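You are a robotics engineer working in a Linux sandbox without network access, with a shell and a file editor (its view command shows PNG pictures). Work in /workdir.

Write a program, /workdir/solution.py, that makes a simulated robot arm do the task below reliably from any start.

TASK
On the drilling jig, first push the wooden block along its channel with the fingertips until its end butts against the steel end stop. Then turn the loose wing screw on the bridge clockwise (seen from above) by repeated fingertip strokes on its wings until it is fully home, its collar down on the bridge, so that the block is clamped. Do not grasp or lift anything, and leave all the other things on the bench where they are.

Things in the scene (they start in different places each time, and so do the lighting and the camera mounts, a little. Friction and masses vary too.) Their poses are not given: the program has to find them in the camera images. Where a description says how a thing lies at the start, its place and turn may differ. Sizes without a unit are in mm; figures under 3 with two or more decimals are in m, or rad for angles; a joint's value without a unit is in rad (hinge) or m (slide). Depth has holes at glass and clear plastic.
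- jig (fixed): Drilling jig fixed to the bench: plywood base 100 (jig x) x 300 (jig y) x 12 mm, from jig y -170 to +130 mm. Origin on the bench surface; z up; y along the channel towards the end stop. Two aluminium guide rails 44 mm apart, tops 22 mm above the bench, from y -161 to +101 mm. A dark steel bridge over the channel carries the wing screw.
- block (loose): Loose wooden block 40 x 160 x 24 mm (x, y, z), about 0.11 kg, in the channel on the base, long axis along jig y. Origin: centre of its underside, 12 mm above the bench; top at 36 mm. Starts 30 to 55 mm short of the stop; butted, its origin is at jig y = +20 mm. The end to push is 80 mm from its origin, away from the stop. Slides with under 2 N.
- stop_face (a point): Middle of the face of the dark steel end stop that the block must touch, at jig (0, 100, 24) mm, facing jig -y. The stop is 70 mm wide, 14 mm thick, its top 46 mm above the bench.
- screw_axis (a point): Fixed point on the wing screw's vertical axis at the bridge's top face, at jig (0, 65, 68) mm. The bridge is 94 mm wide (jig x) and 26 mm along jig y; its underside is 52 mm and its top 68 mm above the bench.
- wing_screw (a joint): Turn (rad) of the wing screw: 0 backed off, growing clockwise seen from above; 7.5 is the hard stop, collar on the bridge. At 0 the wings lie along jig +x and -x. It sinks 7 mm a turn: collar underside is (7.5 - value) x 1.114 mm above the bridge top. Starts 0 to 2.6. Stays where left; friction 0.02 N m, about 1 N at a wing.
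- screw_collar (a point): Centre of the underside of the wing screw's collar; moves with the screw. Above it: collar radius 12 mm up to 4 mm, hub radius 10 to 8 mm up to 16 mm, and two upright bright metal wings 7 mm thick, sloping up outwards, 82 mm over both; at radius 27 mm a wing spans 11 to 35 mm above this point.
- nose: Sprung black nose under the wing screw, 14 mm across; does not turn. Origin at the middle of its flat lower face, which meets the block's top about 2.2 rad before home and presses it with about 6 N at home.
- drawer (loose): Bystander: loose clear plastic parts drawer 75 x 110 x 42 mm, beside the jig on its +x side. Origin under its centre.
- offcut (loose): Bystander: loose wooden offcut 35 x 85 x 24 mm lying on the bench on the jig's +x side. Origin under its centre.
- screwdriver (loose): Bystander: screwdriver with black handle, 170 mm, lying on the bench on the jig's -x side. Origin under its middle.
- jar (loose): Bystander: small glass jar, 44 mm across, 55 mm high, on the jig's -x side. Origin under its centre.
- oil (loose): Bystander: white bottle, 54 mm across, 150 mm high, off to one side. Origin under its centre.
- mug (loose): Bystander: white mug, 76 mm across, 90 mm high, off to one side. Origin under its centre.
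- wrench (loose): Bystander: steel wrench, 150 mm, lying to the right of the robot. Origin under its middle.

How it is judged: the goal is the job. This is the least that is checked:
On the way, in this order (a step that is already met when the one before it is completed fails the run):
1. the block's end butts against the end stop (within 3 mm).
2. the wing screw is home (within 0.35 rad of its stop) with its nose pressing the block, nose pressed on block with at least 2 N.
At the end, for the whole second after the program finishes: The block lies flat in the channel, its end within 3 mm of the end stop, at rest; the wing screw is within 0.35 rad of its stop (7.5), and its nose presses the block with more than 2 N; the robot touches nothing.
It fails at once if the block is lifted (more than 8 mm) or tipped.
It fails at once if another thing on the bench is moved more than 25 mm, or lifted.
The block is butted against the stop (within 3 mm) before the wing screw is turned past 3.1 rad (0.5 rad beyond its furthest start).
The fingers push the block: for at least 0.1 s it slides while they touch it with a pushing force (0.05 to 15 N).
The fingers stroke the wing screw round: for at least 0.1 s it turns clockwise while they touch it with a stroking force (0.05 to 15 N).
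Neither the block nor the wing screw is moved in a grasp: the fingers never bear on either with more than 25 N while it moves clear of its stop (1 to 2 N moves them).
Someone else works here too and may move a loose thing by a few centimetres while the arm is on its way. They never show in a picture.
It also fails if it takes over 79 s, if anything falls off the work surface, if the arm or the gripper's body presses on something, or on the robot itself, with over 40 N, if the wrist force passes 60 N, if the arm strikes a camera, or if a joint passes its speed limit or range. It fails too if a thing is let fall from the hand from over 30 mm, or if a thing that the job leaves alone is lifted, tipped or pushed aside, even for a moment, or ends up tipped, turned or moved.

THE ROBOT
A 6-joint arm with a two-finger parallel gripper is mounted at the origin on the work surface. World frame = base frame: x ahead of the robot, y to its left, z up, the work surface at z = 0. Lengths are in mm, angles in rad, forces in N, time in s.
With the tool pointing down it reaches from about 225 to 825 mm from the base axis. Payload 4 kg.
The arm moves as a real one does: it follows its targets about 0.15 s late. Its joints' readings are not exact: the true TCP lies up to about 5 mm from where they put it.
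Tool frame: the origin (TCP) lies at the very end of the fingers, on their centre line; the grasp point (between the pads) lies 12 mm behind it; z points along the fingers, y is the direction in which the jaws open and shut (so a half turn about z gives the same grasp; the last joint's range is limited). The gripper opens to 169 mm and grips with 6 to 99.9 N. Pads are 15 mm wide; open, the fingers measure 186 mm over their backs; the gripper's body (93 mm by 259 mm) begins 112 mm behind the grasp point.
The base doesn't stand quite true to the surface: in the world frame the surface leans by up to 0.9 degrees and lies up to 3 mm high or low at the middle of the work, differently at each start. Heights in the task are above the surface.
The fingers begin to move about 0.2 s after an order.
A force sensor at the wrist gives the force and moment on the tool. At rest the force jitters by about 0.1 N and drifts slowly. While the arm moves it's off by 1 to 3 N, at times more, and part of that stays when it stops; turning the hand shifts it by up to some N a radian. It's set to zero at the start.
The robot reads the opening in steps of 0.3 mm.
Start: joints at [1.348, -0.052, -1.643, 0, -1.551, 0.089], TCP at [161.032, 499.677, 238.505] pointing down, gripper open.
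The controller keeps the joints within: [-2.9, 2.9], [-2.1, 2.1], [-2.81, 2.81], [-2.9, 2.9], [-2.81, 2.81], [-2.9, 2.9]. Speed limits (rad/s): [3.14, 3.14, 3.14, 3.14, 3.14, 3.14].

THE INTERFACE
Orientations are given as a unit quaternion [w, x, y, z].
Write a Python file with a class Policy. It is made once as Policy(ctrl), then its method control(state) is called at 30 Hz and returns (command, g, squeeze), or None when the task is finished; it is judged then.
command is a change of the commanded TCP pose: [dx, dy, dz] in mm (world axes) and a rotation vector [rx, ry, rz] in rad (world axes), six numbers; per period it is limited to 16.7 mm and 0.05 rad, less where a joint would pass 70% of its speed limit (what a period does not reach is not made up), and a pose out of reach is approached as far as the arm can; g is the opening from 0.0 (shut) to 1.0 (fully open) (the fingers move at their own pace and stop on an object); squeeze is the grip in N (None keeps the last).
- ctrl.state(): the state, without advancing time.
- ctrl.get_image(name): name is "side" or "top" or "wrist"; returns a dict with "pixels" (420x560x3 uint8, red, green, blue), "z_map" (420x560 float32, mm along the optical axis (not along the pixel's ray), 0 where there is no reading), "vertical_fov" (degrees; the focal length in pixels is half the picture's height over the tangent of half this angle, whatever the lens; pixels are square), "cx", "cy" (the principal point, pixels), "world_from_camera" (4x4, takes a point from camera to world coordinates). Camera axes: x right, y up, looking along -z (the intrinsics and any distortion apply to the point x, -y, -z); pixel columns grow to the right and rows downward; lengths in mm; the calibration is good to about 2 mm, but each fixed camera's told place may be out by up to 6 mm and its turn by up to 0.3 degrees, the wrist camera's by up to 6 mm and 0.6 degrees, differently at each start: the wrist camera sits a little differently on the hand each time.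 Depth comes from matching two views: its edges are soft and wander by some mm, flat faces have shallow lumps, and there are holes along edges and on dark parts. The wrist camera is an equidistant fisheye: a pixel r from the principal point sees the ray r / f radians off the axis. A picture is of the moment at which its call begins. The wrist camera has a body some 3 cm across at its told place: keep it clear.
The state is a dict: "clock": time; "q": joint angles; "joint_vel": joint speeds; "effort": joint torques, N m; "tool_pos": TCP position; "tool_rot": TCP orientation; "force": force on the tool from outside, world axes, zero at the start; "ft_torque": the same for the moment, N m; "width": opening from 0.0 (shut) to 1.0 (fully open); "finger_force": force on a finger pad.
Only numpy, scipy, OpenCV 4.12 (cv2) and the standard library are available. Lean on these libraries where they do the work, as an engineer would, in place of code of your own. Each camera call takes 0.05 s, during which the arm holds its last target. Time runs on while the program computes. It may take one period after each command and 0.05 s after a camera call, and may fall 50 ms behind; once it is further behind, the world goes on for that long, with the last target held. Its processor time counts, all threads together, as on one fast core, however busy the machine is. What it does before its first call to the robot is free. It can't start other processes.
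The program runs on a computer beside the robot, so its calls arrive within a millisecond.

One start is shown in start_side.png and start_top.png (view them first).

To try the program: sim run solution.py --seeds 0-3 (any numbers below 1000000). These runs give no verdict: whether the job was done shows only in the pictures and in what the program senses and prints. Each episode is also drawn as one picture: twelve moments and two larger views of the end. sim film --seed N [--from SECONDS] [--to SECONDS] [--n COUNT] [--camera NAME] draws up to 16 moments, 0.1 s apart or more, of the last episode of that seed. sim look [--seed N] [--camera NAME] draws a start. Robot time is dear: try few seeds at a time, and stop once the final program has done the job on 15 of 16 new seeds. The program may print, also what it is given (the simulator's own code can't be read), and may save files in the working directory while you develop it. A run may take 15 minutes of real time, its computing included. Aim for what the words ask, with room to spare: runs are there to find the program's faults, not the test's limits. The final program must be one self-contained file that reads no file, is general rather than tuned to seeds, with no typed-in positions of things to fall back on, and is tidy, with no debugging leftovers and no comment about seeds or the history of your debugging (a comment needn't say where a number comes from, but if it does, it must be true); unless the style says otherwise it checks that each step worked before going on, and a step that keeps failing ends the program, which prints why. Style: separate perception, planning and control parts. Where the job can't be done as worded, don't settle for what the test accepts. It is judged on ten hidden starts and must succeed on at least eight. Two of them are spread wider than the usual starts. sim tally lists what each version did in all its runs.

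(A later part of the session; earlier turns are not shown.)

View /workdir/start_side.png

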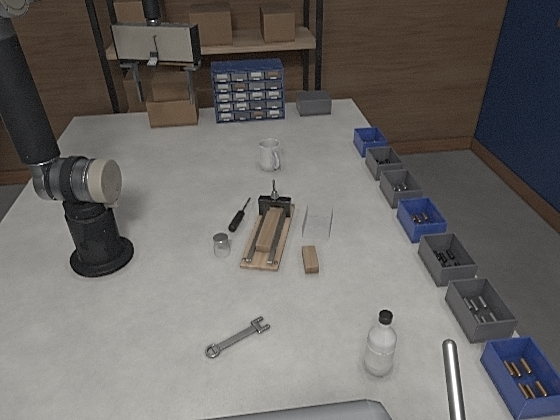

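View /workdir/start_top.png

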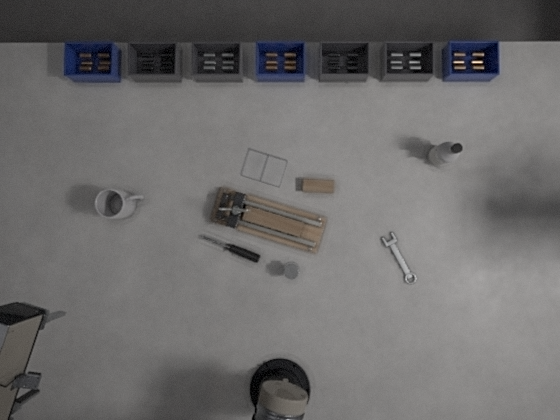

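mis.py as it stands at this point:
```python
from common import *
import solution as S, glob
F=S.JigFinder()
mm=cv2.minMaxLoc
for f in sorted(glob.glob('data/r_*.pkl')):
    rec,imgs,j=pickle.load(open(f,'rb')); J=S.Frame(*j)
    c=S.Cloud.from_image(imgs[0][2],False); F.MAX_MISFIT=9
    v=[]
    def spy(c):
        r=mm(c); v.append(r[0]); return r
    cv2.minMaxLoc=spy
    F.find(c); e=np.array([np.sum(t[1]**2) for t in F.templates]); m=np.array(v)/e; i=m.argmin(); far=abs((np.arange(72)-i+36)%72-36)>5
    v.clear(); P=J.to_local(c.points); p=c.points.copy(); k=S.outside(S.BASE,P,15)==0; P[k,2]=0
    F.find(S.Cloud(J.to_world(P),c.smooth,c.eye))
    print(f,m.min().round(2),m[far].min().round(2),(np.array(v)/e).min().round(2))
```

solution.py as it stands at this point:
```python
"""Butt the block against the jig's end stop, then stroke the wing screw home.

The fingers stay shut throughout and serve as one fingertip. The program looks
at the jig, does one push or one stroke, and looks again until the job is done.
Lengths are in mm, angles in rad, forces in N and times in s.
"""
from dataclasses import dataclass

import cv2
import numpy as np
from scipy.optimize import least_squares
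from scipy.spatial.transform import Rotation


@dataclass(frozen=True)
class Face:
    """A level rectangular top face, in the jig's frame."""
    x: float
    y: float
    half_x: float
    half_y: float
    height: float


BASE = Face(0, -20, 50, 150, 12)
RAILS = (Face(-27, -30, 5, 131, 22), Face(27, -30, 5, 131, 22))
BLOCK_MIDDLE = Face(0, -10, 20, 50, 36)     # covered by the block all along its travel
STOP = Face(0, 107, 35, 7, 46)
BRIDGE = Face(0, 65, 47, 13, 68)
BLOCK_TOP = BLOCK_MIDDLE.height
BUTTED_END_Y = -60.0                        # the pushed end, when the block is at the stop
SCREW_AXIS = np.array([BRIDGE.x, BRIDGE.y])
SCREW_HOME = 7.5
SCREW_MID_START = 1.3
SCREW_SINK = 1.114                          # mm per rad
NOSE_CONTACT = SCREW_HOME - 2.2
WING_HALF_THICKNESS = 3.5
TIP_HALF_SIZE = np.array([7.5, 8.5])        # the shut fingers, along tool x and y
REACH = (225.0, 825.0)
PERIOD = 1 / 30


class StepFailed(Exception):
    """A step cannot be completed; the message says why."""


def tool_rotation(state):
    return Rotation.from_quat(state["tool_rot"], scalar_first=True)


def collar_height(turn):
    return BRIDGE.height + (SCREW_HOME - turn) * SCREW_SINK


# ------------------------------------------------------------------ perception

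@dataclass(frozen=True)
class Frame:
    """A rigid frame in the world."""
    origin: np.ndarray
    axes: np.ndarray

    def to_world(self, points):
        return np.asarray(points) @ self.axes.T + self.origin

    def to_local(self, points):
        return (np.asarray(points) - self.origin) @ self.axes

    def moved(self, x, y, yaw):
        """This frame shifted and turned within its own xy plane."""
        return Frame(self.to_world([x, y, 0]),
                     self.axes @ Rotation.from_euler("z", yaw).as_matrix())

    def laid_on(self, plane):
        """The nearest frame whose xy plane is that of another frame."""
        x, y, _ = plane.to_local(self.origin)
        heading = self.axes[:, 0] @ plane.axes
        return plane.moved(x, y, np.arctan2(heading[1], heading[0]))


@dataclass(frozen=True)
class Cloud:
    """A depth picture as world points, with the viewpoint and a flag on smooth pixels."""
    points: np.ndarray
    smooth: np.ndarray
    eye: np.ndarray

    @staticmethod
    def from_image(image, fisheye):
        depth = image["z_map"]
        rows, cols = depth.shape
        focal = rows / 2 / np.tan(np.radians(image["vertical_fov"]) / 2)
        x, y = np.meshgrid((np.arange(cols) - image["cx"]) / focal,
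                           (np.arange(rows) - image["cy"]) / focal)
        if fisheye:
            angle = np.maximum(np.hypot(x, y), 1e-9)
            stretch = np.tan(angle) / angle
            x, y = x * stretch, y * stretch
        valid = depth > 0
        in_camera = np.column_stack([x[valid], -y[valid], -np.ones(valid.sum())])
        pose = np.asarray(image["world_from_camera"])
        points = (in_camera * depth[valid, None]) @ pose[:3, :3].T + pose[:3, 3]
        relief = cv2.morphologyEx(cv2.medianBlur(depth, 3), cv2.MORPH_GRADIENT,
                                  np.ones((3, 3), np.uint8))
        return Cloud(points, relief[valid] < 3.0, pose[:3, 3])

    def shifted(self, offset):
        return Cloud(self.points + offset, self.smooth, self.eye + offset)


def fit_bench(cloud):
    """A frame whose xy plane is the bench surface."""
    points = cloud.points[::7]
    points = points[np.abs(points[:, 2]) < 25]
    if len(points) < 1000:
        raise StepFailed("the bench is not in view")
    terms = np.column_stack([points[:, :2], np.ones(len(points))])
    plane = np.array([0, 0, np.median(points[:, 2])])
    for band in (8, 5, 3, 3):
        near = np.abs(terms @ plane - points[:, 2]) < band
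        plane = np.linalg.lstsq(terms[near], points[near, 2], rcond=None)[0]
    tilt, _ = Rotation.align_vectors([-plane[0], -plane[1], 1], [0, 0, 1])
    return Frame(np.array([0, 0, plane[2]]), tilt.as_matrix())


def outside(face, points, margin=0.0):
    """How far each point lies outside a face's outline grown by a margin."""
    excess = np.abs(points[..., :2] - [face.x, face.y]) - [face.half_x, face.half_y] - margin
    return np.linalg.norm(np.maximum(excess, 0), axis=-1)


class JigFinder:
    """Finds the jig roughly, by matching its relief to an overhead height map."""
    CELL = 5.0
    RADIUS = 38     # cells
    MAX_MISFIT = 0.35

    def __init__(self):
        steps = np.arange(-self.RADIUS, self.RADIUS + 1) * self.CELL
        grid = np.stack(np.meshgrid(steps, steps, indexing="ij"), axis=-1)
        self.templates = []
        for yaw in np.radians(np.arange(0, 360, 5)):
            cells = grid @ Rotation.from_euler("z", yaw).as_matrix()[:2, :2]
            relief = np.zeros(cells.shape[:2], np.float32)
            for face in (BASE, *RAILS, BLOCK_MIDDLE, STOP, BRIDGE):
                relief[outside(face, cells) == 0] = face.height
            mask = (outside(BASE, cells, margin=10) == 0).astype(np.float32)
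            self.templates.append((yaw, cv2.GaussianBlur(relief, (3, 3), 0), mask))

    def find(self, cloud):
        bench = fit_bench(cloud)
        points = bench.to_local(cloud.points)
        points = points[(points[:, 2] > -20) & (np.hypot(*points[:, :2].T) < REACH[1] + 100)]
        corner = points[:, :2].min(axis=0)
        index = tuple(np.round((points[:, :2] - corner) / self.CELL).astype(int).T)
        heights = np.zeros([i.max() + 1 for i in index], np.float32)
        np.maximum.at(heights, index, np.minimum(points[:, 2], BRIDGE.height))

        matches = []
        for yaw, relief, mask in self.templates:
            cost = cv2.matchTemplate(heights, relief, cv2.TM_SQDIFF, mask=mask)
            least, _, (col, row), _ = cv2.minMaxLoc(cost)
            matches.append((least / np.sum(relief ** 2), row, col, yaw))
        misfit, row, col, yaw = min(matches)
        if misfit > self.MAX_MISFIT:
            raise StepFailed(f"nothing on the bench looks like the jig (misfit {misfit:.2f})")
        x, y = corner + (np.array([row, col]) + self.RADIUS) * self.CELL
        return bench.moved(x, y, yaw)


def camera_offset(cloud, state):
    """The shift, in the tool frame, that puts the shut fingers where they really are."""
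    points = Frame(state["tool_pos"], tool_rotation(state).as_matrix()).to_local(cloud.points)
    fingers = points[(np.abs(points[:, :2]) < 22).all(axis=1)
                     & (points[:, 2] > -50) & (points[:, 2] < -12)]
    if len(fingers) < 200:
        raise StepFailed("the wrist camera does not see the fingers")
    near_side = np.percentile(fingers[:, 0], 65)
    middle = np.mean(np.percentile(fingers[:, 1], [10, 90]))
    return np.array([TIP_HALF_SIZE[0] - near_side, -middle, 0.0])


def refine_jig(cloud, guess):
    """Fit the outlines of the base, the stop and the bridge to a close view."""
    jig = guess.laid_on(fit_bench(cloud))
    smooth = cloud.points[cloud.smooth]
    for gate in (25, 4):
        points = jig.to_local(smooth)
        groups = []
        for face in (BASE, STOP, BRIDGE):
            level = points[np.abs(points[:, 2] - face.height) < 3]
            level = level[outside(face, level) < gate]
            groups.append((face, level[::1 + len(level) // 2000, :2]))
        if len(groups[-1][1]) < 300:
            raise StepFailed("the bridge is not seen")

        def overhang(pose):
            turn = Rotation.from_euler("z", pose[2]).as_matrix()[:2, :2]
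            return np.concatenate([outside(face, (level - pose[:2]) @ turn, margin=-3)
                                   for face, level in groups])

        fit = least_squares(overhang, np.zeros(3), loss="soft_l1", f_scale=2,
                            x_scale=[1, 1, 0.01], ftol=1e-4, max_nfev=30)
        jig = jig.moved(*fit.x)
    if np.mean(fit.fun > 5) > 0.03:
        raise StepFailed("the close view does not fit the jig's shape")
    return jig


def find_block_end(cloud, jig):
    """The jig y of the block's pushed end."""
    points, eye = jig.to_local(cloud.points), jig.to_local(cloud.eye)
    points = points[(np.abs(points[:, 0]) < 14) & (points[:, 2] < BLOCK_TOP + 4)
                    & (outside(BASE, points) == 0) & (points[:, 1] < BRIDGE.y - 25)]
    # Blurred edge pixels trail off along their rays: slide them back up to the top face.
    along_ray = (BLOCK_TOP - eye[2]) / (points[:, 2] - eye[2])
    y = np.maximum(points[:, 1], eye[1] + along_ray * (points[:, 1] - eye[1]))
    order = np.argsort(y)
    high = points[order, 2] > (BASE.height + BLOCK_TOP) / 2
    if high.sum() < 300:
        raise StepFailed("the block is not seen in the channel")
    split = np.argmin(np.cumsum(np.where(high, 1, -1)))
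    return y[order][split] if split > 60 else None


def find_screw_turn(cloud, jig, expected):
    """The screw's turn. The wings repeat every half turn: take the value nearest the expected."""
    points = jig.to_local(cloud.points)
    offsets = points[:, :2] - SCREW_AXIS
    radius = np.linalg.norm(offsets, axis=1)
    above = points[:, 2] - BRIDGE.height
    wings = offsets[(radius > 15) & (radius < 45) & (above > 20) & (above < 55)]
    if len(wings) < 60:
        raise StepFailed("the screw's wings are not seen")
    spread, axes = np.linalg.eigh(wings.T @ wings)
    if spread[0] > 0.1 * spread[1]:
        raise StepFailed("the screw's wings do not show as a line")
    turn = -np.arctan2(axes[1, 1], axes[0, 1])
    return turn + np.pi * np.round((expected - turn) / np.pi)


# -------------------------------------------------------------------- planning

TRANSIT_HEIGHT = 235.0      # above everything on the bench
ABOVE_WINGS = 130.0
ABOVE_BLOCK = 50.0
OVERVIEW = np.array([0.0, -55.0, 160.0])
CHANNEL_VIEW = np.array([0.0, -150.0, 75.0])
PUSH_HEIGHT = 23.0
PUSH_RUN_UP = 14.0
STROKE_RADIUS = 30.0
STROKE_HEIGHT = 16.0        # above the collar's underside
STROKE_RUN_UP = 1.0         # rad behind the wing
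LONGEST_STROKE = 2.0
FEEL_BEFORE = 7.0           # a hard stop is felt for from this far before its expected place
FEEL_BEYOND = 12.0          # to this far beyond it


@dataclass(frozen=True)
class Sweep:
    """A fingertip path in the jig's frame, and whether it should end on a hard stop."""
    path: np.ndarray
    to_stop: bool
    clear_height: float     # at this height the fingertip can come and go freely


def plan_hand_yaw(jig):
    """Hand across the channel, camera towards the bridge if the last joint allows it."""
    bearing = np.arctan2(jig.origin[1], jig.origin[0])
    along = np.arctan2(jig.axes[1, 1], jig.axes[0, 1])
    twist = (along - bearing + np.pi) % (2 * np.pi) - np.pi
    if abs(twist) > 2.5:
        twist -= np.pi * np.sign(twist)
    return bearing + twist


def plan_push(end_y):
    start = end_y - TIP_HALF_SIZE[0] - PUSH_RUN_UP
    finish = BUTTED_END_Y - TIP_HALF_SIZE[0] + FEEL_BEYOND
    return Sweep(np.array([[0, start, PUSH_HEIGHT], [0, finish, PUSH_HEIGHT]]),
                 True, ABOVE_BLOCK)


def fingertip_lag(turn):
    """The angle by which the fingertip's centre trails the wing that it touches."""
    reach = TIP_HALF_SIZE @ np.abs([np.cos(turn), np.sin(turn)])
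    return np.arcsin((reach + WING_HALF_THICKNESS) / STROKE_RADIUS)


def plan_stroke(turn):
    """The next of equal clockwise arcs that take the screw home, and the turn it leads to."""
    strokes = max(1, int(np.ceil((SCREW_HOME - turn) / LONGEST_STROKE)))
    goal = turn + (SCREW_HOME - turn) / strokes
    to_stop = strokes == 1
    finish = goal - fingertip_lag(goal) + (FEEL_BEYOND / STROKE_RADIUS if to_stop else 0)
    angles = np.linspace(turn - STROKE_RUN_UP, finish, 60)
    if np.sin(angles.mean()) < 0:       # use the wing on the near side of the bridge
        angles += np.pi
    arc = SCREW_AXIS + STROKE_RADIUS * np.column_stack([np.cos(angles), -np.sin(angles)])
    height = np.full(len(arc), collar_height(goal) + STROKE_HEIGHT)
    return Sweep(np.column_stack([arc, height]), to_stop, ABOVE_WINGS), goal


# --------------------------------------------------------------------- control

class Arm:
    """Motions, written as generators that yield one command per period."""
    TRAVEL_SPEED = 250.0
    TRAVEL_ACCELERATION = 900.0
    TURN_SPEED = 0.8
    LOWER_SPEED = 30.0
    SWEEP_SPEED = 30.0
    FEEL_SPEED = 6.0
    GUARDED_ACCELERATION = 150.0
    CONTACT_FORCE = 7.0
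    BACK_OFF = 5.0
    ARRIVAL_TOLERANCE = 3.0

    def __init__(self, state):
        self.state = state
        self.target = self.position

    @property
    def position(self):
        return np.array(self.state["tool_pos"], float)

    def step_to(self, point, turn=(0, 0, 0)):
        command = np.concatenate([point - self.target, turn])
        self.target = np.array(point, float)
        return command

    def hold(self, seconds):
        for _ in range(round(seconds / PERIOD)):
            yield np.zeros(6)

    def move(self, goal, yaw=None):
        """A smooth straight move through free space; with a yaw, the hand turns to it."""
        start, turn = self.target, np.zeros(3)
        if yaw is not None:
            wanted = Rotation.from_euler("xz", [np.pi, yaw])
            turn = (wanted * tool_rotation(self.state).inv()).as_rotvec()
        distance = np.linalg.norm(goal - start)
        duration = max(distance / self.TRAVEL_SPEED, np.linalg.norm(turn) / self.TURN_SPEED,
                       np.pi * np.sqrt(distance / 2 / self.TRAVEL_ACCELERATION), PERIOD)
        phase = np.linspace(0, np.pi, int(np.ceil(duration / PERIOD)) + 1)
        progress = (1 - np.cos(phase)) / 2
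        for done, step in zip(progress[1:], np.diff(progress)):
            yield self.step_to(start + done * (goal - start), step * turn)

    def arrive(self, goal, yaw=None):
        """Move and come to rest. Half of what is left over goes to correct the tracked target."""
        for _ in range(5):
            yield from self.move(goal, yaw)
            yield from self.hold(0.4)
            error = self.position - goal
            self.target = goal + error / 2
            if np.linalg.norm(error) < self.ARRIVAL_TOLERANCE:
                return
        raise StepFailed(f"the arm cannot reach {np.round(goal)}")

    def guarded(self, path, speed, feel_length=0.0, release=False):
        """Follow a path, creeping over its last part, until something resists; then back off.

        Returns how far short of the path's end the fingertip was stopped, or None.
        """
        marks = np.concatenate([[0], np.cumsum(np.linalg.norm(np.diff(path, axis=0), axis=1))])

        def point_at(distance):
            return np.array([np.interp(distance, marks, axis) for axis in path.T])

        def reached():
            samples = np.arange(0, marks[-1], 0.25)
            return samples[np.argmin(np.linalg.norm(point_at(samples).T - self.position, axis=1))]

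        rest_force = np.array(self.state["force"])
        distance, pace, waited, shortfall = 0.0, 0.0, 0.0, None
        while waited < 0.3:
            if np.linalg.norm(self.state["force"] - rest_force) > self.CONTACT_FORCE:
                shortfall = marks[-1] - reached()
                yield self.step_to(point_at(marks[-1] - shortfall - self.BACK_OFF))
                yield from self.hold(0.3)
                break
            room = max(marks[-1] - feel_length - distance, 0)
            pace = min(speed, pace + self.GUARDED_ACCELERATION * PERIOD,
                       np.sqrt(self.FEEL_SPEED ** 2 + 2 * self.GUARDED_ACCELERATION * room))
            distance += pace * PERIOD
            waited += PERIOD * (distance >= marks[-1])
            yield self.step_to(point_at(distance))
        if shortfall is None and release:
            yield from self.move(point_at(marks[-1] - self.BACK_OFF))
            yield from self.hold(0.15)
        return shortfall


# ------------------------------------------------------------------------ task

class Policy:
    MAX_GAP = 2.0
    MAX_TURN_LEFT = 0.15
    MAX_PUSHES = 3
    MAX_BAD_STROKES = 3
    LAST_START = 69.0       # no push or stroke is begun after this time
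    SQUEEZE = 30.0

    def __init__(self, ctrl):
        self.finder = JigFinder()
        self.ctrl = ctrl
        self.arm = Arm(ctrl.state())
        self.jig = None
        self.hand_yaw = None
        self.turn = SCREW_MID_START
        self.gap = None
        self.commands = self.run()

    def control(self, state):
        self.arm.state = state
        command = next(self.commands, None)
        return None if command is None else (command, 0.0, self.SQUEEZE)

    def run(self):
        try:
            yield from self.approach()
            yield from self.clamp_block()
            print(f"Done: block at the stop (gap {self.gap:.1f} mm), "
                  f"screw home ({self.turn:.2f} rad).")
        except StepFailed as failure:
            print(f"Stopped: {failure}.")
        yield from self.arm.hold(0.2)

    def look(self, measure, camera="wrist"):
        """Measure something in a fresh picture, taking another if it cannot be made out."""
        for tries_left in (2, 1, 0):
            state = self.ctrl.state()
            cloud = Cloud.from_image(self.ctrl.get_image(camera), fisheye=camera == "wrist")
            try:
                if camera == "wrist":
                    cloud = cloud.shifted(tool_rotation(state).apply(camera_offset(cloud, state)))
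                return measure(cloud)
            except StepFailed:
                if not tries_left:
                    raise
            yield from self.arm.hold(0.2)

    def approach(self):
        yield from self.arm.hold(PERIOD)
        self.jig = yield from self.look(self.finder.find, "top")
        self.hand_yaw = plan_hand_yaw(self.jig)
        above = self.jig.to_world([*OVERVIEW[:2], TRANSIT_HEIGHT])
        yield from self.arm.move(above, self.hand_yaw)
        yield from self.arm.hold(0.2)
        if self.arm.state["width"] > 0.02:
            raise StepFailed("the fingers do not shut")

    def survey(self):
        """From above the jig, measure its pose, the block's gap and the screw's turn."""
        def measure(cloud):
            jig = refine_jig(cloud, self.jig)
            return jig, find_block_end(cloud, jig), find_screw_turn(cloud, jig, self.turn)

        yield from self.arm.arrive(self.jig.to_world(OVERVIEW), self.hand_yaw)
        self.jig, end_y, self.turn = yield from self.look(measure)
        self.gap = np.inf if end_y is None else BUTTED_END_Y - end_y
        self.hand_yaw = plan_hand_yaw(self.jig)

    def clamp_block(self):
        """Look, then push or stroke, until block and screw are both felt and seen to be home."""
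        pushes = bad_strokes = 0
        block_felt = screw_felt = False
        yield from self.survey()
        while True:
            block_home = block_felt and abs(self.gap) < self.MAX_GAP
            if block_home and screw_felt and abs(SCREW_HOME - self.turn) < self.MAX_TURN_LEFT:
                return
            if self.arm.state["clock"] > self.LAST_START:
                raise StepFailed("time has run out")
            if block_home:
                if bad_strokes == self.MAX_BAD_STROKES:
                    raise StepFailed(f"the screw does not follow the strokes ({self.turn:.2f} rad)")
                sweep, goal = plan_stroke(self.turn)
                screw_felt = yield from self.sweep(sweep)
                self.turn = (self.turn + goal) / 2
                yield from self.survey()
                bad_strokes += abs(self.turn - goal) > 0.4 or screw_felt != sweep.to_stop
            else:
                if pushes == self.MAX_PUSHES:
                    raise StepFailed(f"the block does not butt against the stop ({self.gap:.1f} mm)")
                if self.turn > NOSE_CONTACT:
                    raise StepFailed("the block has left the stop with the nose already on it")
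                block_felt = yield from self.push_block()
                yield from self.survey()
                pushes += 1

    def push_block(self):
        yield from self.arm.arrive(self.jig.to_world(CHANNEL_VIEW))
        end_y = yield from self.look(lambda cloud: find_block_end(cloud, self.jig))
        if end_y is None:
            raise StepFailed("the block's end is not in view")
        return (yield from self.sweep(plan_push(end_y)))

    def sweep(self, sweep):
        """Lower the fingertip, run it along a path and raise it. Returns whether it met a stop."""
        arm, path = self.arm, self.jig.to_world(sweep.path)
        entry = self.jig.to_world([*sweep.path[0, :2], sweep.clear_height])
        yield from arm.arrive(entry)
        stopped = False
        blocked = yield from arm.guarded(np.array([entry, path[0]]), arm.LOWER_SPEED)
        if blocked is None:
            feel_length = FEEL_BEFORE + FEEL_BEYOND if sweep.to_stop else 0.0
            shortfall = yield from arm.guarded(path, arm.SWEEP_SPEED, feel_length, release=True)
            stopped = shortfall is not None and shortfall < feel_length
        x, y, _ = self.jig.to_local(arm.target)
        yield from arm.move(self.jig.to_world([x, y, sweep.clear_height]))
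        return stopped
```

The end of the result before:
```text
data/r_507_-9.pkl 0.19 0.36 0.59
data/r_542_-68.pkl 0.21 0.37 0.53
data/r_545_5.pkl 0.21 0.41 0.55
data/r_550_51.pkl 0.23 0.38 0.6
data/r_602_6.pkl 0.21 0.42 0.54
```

```bash
cd /workdir; python3 - <<'E'
s=open('solution.py').read()
def rep(a,b):
    global s
    assert s.count(a)==1,a
    s=s.replace(a,b)
rep('''            mask = (outside(BASE, cells, margin=10) == 0).astype(np.float32)
''','''            under_wings = ((np.linalg.norm(cells - SCREW_AXIS, axis=-1) < WING_RADIUS)
                           & (outside(BRIDGE, cells) > 0))
            mask = ((outside(BASE, cells, margin=10) == 0) & ~under_wings).astype(np.float32)
''')
rep("least / np.sum(relief ** 2)","least / np.sum(mask * relief ** 2)")
rep("WING_HALF_THICKNESS = 3.5\n","WING_RADIUS = 41.0\nWING_HALF_THICKNESS = 3.5\n")
rep("(radius < 45)","(radius < WING_RADIUS + 4)")
rep("REACH = (225.0, 825.0)","REACH = 825.0")
rep("REACH[1]","REACH")
rep('''"""Hand across the channel, camera towards the bridge if the last joint allows it."""''','''"""Hand across the channel, camera towards the bridge."""''')
rep('''    if abs(twist) > 2.5:
        twist -= np.pi * np.sign(twist)
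    return bearing + twist
''','''    if abs(twist) > MAX_TWIST:
        raise StepFailed("the last joint cannot turn the hand into line with the jig")
    return along
''')
rep("LONGEST_STROKE = 2.0\n","LONGEST_STROKE = 2.0\nMAX_TWIST = 2.8             # of the last joint\n")
rep("MAX_GAP = 2.0","MAX_GAP = 2.5")
rep("LAST_START = 69.0","LAST_START = 68.0")
rep('''    """The jig y of the block's pushed end."""''','''    """The jig y of the block's pushed end, or None if the block runs on out of view."""''')
rep('''until something resists; then back off.

''','''until something resists; then back off.

        With release, the fingertip also backs off when it gets to the end unhindered.
''')
open('solution.py','w').write(s)
E
sed -i 's/np.sum(t\[1\]\*\*2)/np.sum(t[2]*t[1]**2)/' mis.py; python3 mis.py
cat solution.py devtail.py - > dev.py <<'E'
_pp=plan_push; _n=[0]
def plan_push(e):
    _n[0]+=1
    return _pp(e+30 if _n[0]==1 else e)
E
sim run dev.py --seeds 5
```

```text
data/r_507_-9.pkl 0.1 0.37 0.52
data/r_542_-68.pkl 0.14 0.38 0.52
data/r_545_5.pkl 0.14 0.37 0.54
data/r_550_51.pkl 0.14 0.38 0.57
data/r_602_6.pkl 0.13 0.38 0.52
seed 5: ran (52.34 s, 0.31 s of it while the program computed)
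  peaks (forces smoothed over 0.04 s; joint_speed as a share of its limit): {'wrist_N': 13.58, 'joint_speed': 0.35}
  printed:
    t=4.4 gap=inf turn=0.125 axis=[514.9  10.1  69.7] yaw=1.365
       t=7.7 guarded short=14.249999999999993 Fmed=0.6 Fmax=16.4
    t=9.2 gap=inf turn=0.120 axis=[515.1  10.2  69.7] yaw=1.367
       t=17.0 guarded short=11.504219794949591 Fmed=0.9 Fmax=8.0
    t=18.6 gap=-0.6 turn=0.118 axis=[514.8  10.   69.7] yaw=1.363
       t=24.7 guarded short=None Fmed=1.1 Fmax=2.0
    t=26.4 gap=-1.2 turn=1.936 axis=[515.3  10.5  69.7] yaw=1.364
       t=32.5 guarded short=None Fmed=1.4 Fmax=2.7
    t=34.2 gap=-0.2 turn=3.773 axis=[515.1  10.6  69.7] yaw=1.364
       t=40.4 guarded short=None Fmed=1.2 Fmax=2.1
    t=42.1 gap=-0.6 turn=5.620 axis=[515.3  10.4  69.7] yaw=1.364
       t=49.0 guarded short=13.758136853027025 Fmed=1.6 Fmax=7.6
    t=50.8 gap=-0.7 turn=7.496 axis=[515.   10.4  69.7] yaw=1.363
    Done: block at the stop (gap -0.7 mm), screw home (7.50 rad).
    saved 502_-52 camoff [-5.  -1.5  0. ]
seed 5 drawn, picture: /workdir/pics/film_9_5.png
1 run
```

```bash
cd /workdir; sim run solution.py --seeds 100-107
```

```bash
cd /workdir; sed -n '255,$p' solution.py; awk 'length>100' solution.py
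```

```text
seed 100: ran (38.98 s, 0.23 s of it while the program computed)
  peaks (forces smoothed over 0.04 s; joint_speed as a share of its limit): {'wrist_N': 7.27, 'joint_speed': 0.3}
  printed:
    Done: block at the stop (gap 0.5 mm), screw home (7.50 rad).
seed 101: ran (38.96 s, 0.31 s of it while the program computed)
  peaks (forces smoothed over 0.04 s; joint_speed as a share of its limit): {'wrist_N': 7.45, 'joint_speed': 0.4}
  printed:
    Done: block at the stop (gap -0.7 mm), screw home (7.50 rad).
seed 102: ran (39.33 s, 0.32 s of it while the program computed)
  peaks (forces smoothed over 0.04 s; joint_speed as a share of its limit): {'wrist_N': 7.93, 'joint_speed': 0.37}
  printed:
    Done: block at the stop (gap -0.3 mm), screw home (7.51 rad).
seed 103: ran (39.37 s, 0.25 s of it while the program computed)
  peaks (forces smoothed over 0.04 s; joint_speed as a share of its limit): {'wrist_N': 7.46, 'joint_speed': 0.45}
  printed:
    Done: block at the stop (gap -0.2 mm), screw home (7.51 rad).
seed 104: ran (39.72 s, 0.3 s of it while the program computed)
  peaks (forces smoothed over 0.04 s; joint_speed as a share of its limit): {'wrist_N': 7.79, 'joint_speed': 0.3}
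  printed:
    Done: block at the stop (gap -1.1 mm), screw home (7.50 rad).
seed 105: ran (46.81 s, 0.24 s of it while the program computed)
  peaks (forces smoothed over 0.04 s; joint_speed as a share of its limit): {'wrist_N': 7.27, 'joint_speed': 0.32}
  printed:
    Done: block at the stop (gap -0.4 mm), screw home (7.51 rad).
seed 106: ran (47.33 s, 0.3 s of it while the program computed)
  peaks (forces smoothed over 0.04 s; joint_speed as a share of its limit): {'wrist_N': 7.13, 'joint_speed': 0.33}
  printed:
    Done: block at the stop (gap -0.5 mm), screw home (7.51 rad).
seed 107: ran (47.56 s, 0.36 s of it while the program computed)
  peaks (forces smoothed over 0.04 s; joint_speed as a share of its limit): {'wrist_N': 7.1, 'joint_speed': 0.41}
  printed:
    Done: block at the stop (gap -0.3 mm), screw home (7.50 rad).
seed 100 drawn, picture: /workdir/pics/film_17_100.png
seed 101 drawn, picture: /workdir/pics/film_17_101.png
seed 102 drawn, picture: /workdir/pics/film_17_102.png
seed 103 drawn, picture: /workdir/pics/film_17_103.png
seed 104 drawn, picture: /workdir/pics/film_17_104.png
seed 105 drawn, picture: /workdir/pics/film_17_105.png
seed 106 drawn, picture: /workdir/pics/film_17_106.png
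seed 107 drawn, picture: /workdir/pics/film_17_107.png
8 run
```

```text
STROKE_HEIGHT = 16.0        # above the collar's underside
STROKE_RUN_UP = 1.0         # rad behind the wing
LONGEST_STROKE = 2.0
MAX_TWIST = 2.8             # of the last joint
FEEL_BEFORE = 7.0           # a hard stop is felt for from this far before its expected place
FEEL_BEYOND = 12.0          # to this far beyond it


@dataclass(frozen=True)
class Sweep:
    """A fingertip path in the jig's frame, and whether it should end on a hard stop."""
    path: np.ndarray
    to_stop: bool
    clear_height: float     # at this height the fingertip can come and go freely


def plan_hand_yaw(jig):
    """Hand across the channel, camera towards the bridge."""
    bearing = np.arctan2(jig.origin[1], jig.origin[0])
    along = np.arctan2(jig.axes[1, 1], jig.axes[0, 1])
    twist = (along - bearing + np.pi) % (2 * np.pi) - np.pi
    if abs(twist) > MAX_TWIST:
        raise StepFailed("the last joint cannot turn the hand into line with the jig")
    return along


def plan_push(end_y):
    start = end_y - TIP_HALF_SIZE[0] - PUSH_RUN_UP
    finish = BUTTED_END_Y - TIP_HALF_SIZE[0] + FEEL_BEYOND
    return Sweep(np.array([[0, start, PUSH_HEIGHT], [0, finish, PUSH_HEIGHT]]),
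                 True, ABOVE_BLOCK)


def fingertip_lag(turn):
    """The angle by which the fingertip's centre trails the wing that it touches."""
    reach = TIP_HALF_SIZE @ np.abs([np.cos(turn), np.sin(turn)])
    return np.arcsin((reach + WING_HALF_THICKNESS) / STROKE_RADIUS)


def plan_stroke(turn):
    """The next of equal clockwise arcs that take the screw home, and the turn it leads to."""
    strokes = max(1, int(np.ceil((SCREW_HOME - turn) / LONGEST_STROKE)))
    goal = turn + (SCREW_HOME - turn) / strokes
    to_stop = strokes == 1
    finish = goal - fingertip_lag(goal) + (FEEL_BEYOND / STROKE_RADIUS if to_stop else 0)
    angles = np.linspace(turn - STROKE_RUN_UP, finish, 60)
    if np.sin(angles.mean()) < 0:       # use the wing on the near side of the bridge
        angles += np.pi
    arc = SCREW_AXIS + STROKE_RADIUS * np.column_stack([np.cos(angles), -np.sin(angles)])
    height = np.full(len(arc), collar_height(goal) + STROKE_HEIGHT)
    return Sweep(np.column_stack([arc, height]), to_stop, ABOVE_WINGS), goal


# --------------------------------------------------------------------- control

class Arm:
    """Motions, written as generators that yield one command per period."""
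    TRAVEL_SPEED = 250.0
    TRAVEL_ACCELERATION = 900.0
    TURN_SPEED = 0.8
    LOWER_SPEED = 30.0
    SWEEP_SPEED = 30.0
    FEEL_SPEED = 6.0
    GUARDED_ACCELERATION = 150.0
    CONTACT_FORCE = 7.0
    BACK_OFF = 5.0
    ARRIVAL_TOLERANCE = 3.0

    def __init__(self, state):
        self.state = state
        self.target = self.position

    @property
    def position(self):
        return np.array(self.state["tool_pos"], float)

    def step_to(self, point, turn=(0, 0, 0)):
        command = np.concatenate([point - self.target, turn])
        self.target = np.array(point, float)
        return command

    def hold(self, seconds):
        for _ in range(round(seconds / PERIOD)):
            yield np.zeros(6)

    def move(self, goal, yaw=None):
        """A smooth straight move through free space; with a yaw, the hand turns to it."""
        start, turn = self.target, np.zeros(3)
        if yaw is not None:
            wanted = Rotation.from_euler("xz", [np.pi, yaw])
            turn = (wanted * tool_rotation(self.state).inv()).as_rotvec()
        distance = np.linalg.norm(goal - start)
        duration = max(distance / self.TRAVEL_SPEED, np.linalg.norm(turn) / self.TURN_SPEED,
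                       np.pi * np.sqrt(distance / 2 / self.TRAVEL_ACCELERATION), PERIOD)
        phase = np.linspace(0, np.pi, int(np.ceil(duration / PERIOD)) + 1)
        progress = (1 - np.cos(phase)) / 2
        for done, step in zip(progress[1:], np.diff(progress)):
            yield self.step_to(start + done * (goal - start), step * turn)

    def arrive(self, goal, yaw=None):
        """Move and come to rest. Half of what is left over goes to correct the tracked target."""
        for _ in range(5):
            yield from self.move(goal, yaw)
            yield from self.hold(0.4)
            error = self.position - goal
            self.target = goal + error / 2
            if np.linalg.norm(error) < self.ARRIVAL_TOLERANCE:
                return
        raise StepFailed(f"the arm cannot reach {np.round(goal)}")

    def guarded(self, path, speed, feel_length=0.0, release=False):
        """Follow a path, creeping over its last part, until something resists; then back off.

        With release, the fingertip also backs off when it gets to the end unhindered.
        Returns how far short of the path's end the fingertip was stopped, or None.
        """
        marks = np.concatenate([[0], np.cumsum(np.linalg.norm(np.diff(path, axis=0), axis=1))])

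        def point_at(distance):
            return np.array([np.interp(distance, marks, axis) for axis in path.T])

        def reached():
            samples = np.arange(0, marks[-1], 0.25)
            return samples[np.argmin(np.linalg.norm(point_at(samples).T - self.position, axis=1))]

        rest_force = np.array(self.state["force"])
        distance, pace, waited, shortfall = 0.0, 0.0, 0.0, None
        while waited < 0.3:
            if np.linalg.norm(self.state["force"] - rest_force) > self.CONTACT_FORCE:
                shortfall = marks[-1] - reached()
                yield self.step_to(point_at(marks[-1] - shortfall - self.BACK_OFF))
                yield from self.hold(0.3)
                break
            room = max(marks[-1] - feel_length - distance, 0)
            pace = min(speed, pace + self.GUARDED_ACCELERATION * PERIOD,
                       np.sqrt(self.FEEL_SPEED ** 2 + 2 * self.GUARDED_ACCELERATION * room))
            distance += pace * PERIOD
            waited += PERIOD * (distance >= marks[-1])
            yield self.step_to(point_at(distance))
        if shortfall is None and release:
            yield from self.move(point_at(marks[-1] - self.BACK_OFF))
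            yield from self.hold(0.15)
        return shortfall


# ------------------------------------------------------------------------ task

class Policy:
    MAX_GAP = 2.5
    MAX_TURN_LEFT = 0.15
    MAX_PUSHES = 3
    MAX_BAD_STROKES = 3
    LAST_START = 68.0       # no push or stroke is begun after this time
    SQUEEZE = 30.0

    def __init__(self, ctrl):
        self.finder = JigFinder()
        self.ctrl = ctrl
        self.arm = Arm(ctrl.state())
        self.jig = None
        self.hand_yaw = None
        self.turn = SCREW_MID_START
        self.gap = None
        self.commands = self.run()

    def control(self, state):
        self.arm.state = state
        command = next(self.commands, None)
        return None if command is None else (command, 0.0, self.SQUEEZE)

    def run(self):
        try:
            yield from self.approach()
            yield from self.clamp_block()
            print(f"Done: block at the stop (gap {self.gap:.1f} mm), "
                  f"screw home ({self.turn:.2f} rad).")
        except StepFailed as failure:
            print(f"Stopped: {failure}.")
        yield from self.arm.hold(0.2)

    def look(self, measure, camera="wrist"):
        """Measure something in a fresh picture, taking another if it cannot be made out."""
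        for tries_left in (2, 1, 0):
            state = self.ctrl.state()
            cloud = Cloud.from_image(self.ctrl.get_image(camera), fisheye=camera == "wrist")
            try:
                if camera == "wrist":
                    cloud = cloud.shifted(tool_rotation(state).apply(camera_offset(cloud, state)))
                return measure(cloud)
            except StepFailed:
                if not tries_left:
                    raise
            yield from self.arm.hold(0.2)

    def approach(self):
        yield from self.arm.hold(PERIOD)
        self.jig = yield from self.look(self.finder.find, "top")
        self.hand_yaw = plan_hand_yaw(self.jig)
        above = self.jig.to_world([*OVERVIEW[:2], TRANSIT_HEIGHT])
        yield from self.arm.move(above, self.hand_yaw)
        yield from self.arm.hold(0.2)
        if self.arm.state["width"] > 0.02:
            raise StepFailed("the fingers do not shut")

    def survey(self):
        """From above the jig, measure its pose, the block's gap and the screw's turn."""
        def measure(cloud):
            jig = refine_jig(cloud, self.jig)
            return jig, find_block_end(cloud, jig), find_screw_turn(cloud, jig, self.turn)

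        yield from self.arm.arrive(self.jig.to_world(OVERVIEW), self.hand_yaw)
        self.jig, end_y, self.turn = yield from self.look(measure)
        self.gap = np.inf if end_y is None else BUTTED_END_Y - end_y
        self.hand_yaw = plan_hand_yaw(self.jig)

    def clamp_block(self):
        """Look, then push or stroke, until block and screw are both felt and seen to be home."""
        pushes = bad_strokes = 0
        block_felt = screw_felt = False
        yield from self.survey()
        while True:
            block_home = block_felt and abs(self.gap) < self.MAX_GAP
            if block_home and screw_felt and abs(SCREW_HOME - self.turn) < self.MAX_TURN_LEFT:
                return
            if self.arm.state["clock"] > self.LAST_START:
                raise StepFailed("time has run out")
            if block_home:
                if bad_strokes == self.MAX_BAD_STROKES:
                    raise StepFailed(f"the screw does not follow the strokes ({self.turn:.2f} rad)")
                sweep, goal = plan_stroke(self.turn)
                screw_felt = yield from self.sweep(sweep)
                self.turn = (self.turn + goal) / 2
                yield from self.survey()
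                bad_strokes += abs(self.turn - goal) > 0.4 or screw_felt != sweep.to_stop
            else:
                if pushes == self.MAX_PUSHES:
                    raise StepFailed(f"the block does not butt against the stop ({self.gap:.1f} mm)")
                if self.turn > NOSE_CONTACT:
                    raise StepFailed("the block has left the stop with the nose already on it")
                block_felt = yield from self.push_block()
                yield from self.survey()
                pushes += 1

    def push_block(self):
        yield from self.arm.arrive(self.jig.to_world(CHANNEL_VIEW))
        end_y = yield from self.look(lambda cloud: find_block_end(cloud, self.jig))
        if end_y is None:
            raise StepFailed("the block's end is not in view")
        return (yield from self.sweep(plan_push(end_y)))

    def sweep(self, sweep):
        """Lower the fingertip, run it along a path and raise it. Returns whether it met a stop."""
        arm, path = self.arm, self.jig.to_world(sweep.path)
        entry = self.jig.to_world([*sweep.path[0, :2], sweep.clear_height])
        yield from arm.arrive(entry)
        stopped = False
        blocked = yield from arm.guarded(np.array([entry, path[0]]), arm.LOWER_SPEED)
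        if blocked is None:
            feel_length = FEEL_BEFORE + FEEL_BEYOND if sweep.to_stop else 0.0
            shortfall = yield from arm.guarded(path, arm.SWEEP_SPEED, feel_length, release=True)
            stopped = shortfall is not None and shortfall < feel_length
        x, y, _ = self.jig.to_local(arm.target)
        yield from arm.move(self.jig.to_world([x, y, sweep.clear_height]))
        return stopped
                    raise StepFailed(f"the block does not butt against the stop ({self.gap:.1f} mm)")
```

```bash
cd /workdir; sim run solution.py --seeds 108-115 | grep -v drawn; sim tally; python3 - <<'E'
import cv2,glob,numpy as np
t=[]
for s in range(100,116):
    im=cv2.imread(glob.glob(f'pics/film_*_{s}.png')[0]); c=im[705:1005,130:500].copy(); cv2.putText(c,str(s),(5,20),0,.7,(0,0,255),2); t.append(c)
cv2.imwrite('pics/ends.png',np.vstack([np.hstack(t[i:i+4]) for i in range(0,16,4)]))
t=[]
for s in range(100,116):
    im=cv2.imread(glob.glob(f'pics/film_*_{s}.png')[0]); c=np.hstack([im[50:225,70:260],im[500:675,970:1160]]); t.append(cv2.resize(c,None,fx=1.25,fy=1.25))
cv2.imwrite('pics/ba.png',np.vstack([np.hstack(t[i:i+4]) for i in range(0,16,4)]))
E
```

View /workdir/pics/ends.png

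View /workdir/pics/ba.png

```text
seed 108: ran (47.01 s, 0.41 s of it while the program computed)
  peaks (forces smoothed over 0.04 s; joint_speed as a share of its limit): {'wrist_N': 6.94, 'joint_speed': 0.32}
  printed:
    Done: block at the stop (gap -0.2 mm), screw home (7.50 rad).
seed 109: ran (45.38 s, 0.32 s of it while the program computed)
  peaks (forces smoothed over 0.04 s; joint_speed as a share of its limit): {'wrist_N': 8.49, 'joint_speed': 0.32}
  printed:
    Done: block at the stop (gap -0.1 mm), screw home (7.50 rad).
seed 110: ran (46.19 s, 0.36 s of it while the program computed)
  peaks (forces smoothed over 0.04 s; joint_speed as a share of its limit): {'wrist_N': 8.2, 'joint_speed': 0.35}
  printed:
    Done: block at the stop (gap 0.8 mm), screw home (7.50 rad).
seed 111: ran (47.3 s, 0.27 s of it while the program computed)
  peaks (forces smoothed over 0.04 s; joint_speed as a share of its limit): {'wrist_N': 7.42, 'joint_speed': 0.38}
  printed:
    Done: block at the stop (gap 0.0 mm), screw home (7.50 rad).
seed 112: ran (46.42 s, 0.32 s of it while the program computed)
  peaks (forces smoothed over 0.04 s; joint_speed as a share of its limit): {'wrist_N': 7.34, 'joint_speed': 0.25}
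  printed:
    Done: block at the stop (gap -1.7 mm), screw home (7.50 rad).
seed 113: ran (47.31 s, 0.38 s of it while the program computed)
  peaks (forces smoothed over 0.04 s; joint_speed as a share of its limit): {'wrist_N': 6.76, 'joint_speed': 0.41}
  printed:
    Done: block at the stop (gap 0.2 mm), screw home (7.50 rad).
seed 114: ran (39.0 s, 0.42 s of it while the program computed)
  peaks (forces smoothed over 0.04 s; joint_speed as a share of its limit): {'wrist_N': 8.13, 'joint_speed': 0.42}
  printed:
    Done: block at the stop (gap -0.1 mm), screw home (7.50 rad).
seed 115: ran (47.44 s, 0.31 s of it while the program computed)
  peaks (forces smoothed over 0.04 s; joint_speed as a share of its limit): {'wrist_N': 7.69, 'joint_speed': 0.39}
  printed:
    Done: block at the stop (gap -0.3 mm), screw home (7.50 rad).
8 run
version 1, probe.py: 2 runs, on seeds 0-1; peak wrist force 1 N, highest fall 0 mm, largest shift of a thing to be left alone 0 mm
version 2, dev.py: 2 runs, on seeds 0-1; peak wrist force 8 N, highest fall 0 mm, largest shift of a thing to be left alone 0 mm
version 3, dev.py: 4 runs, on seeds 1-4; peak wrist force 8 N, highest fall 0 mm, largest shift of a thing to be left alone 0 mm
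version 4, dev.py: 1 runs, on seeds 5; peak wrist force 14 N, highest fall 0 mm, largest shift of a thing to be left alone 0 mm
version 5, solution.py as it stands: 16 runs, on seeds 100-115; peak wrist force 8 N, highest fall 0 mm, largest shift of a thing to be left alone 0 mm
```

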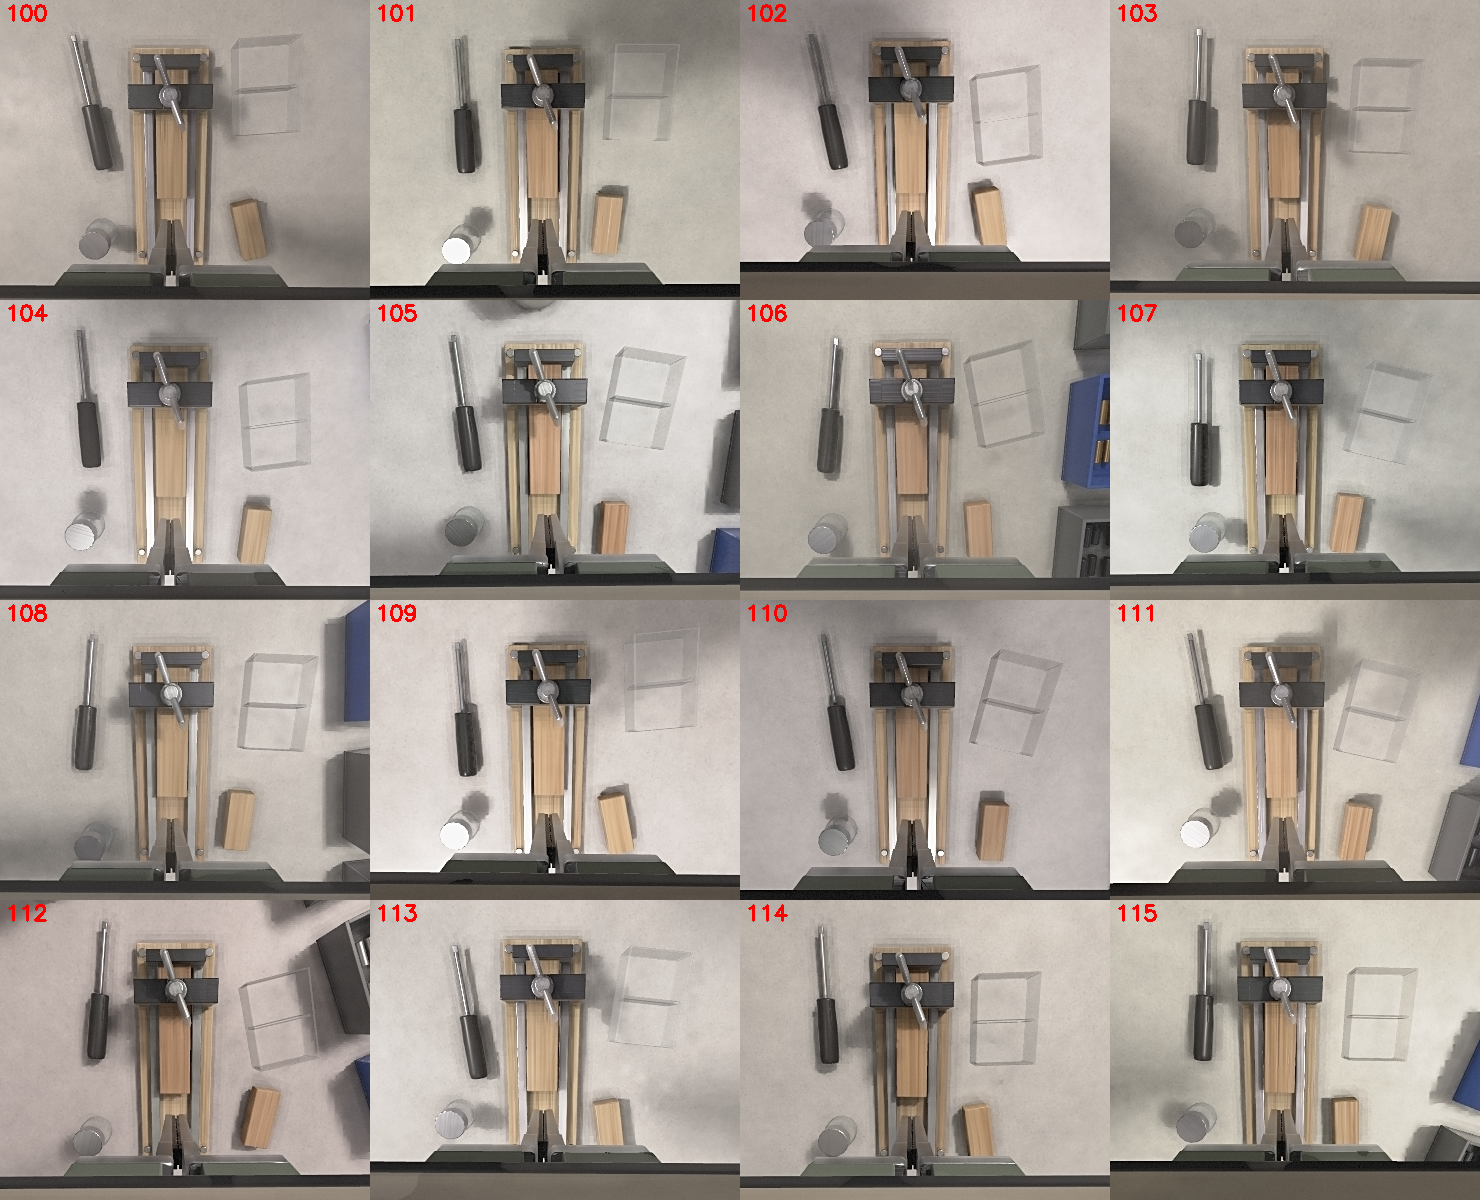

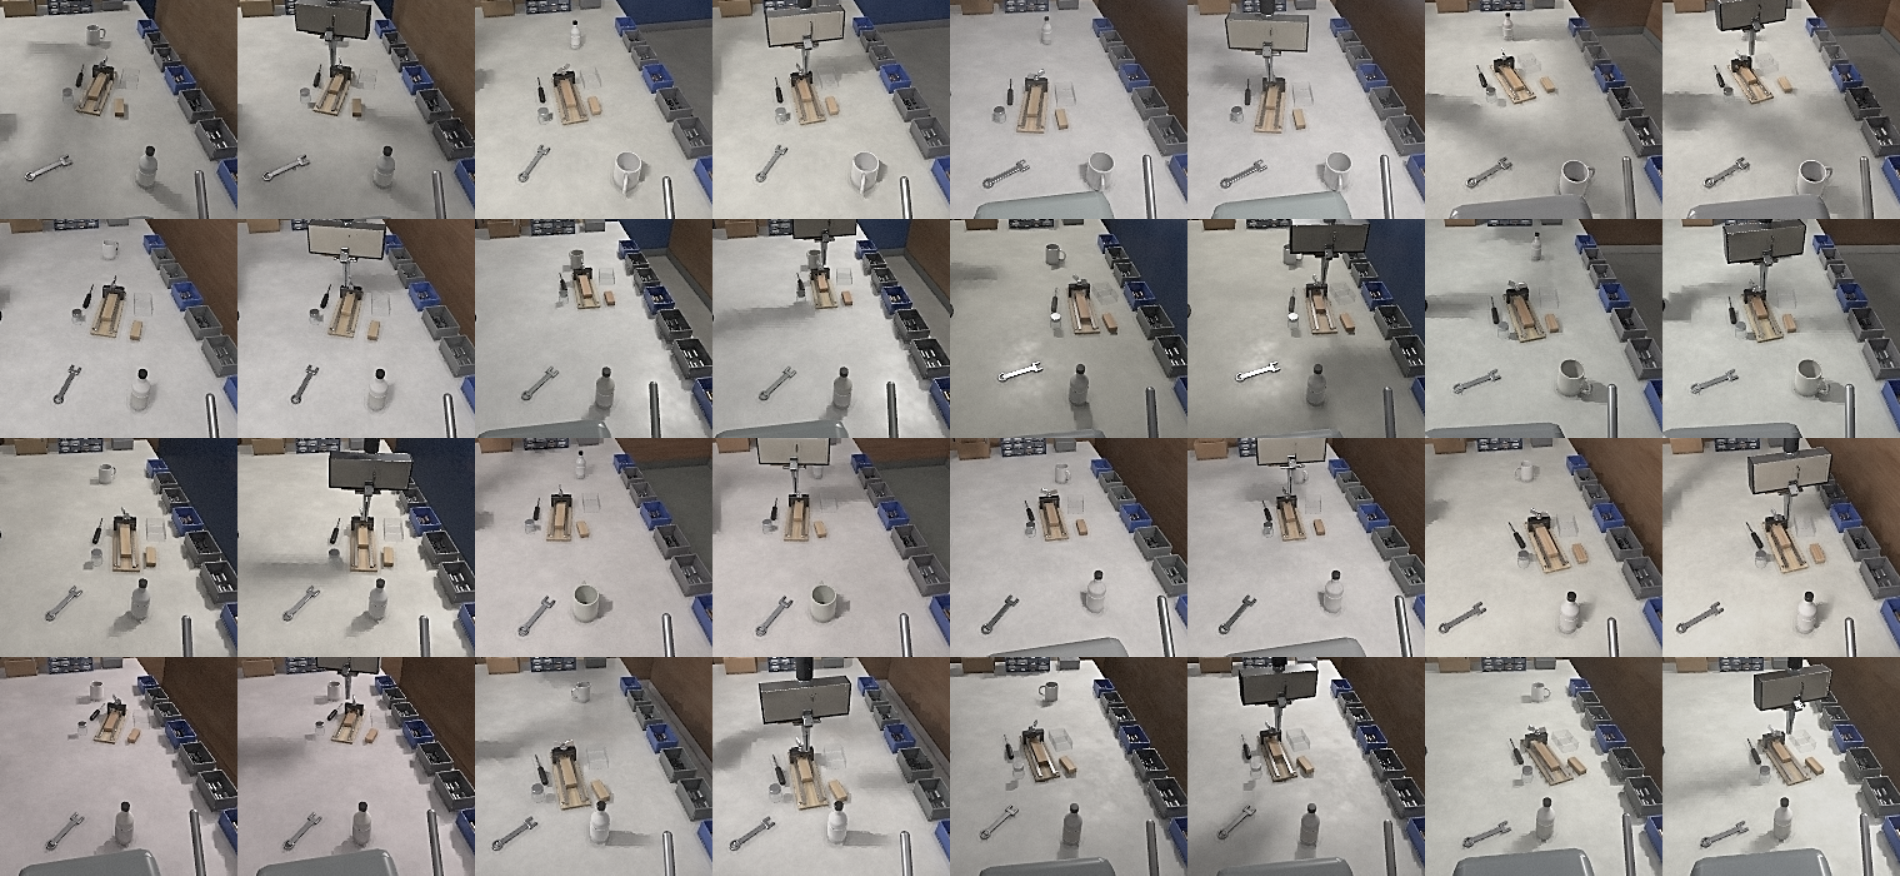

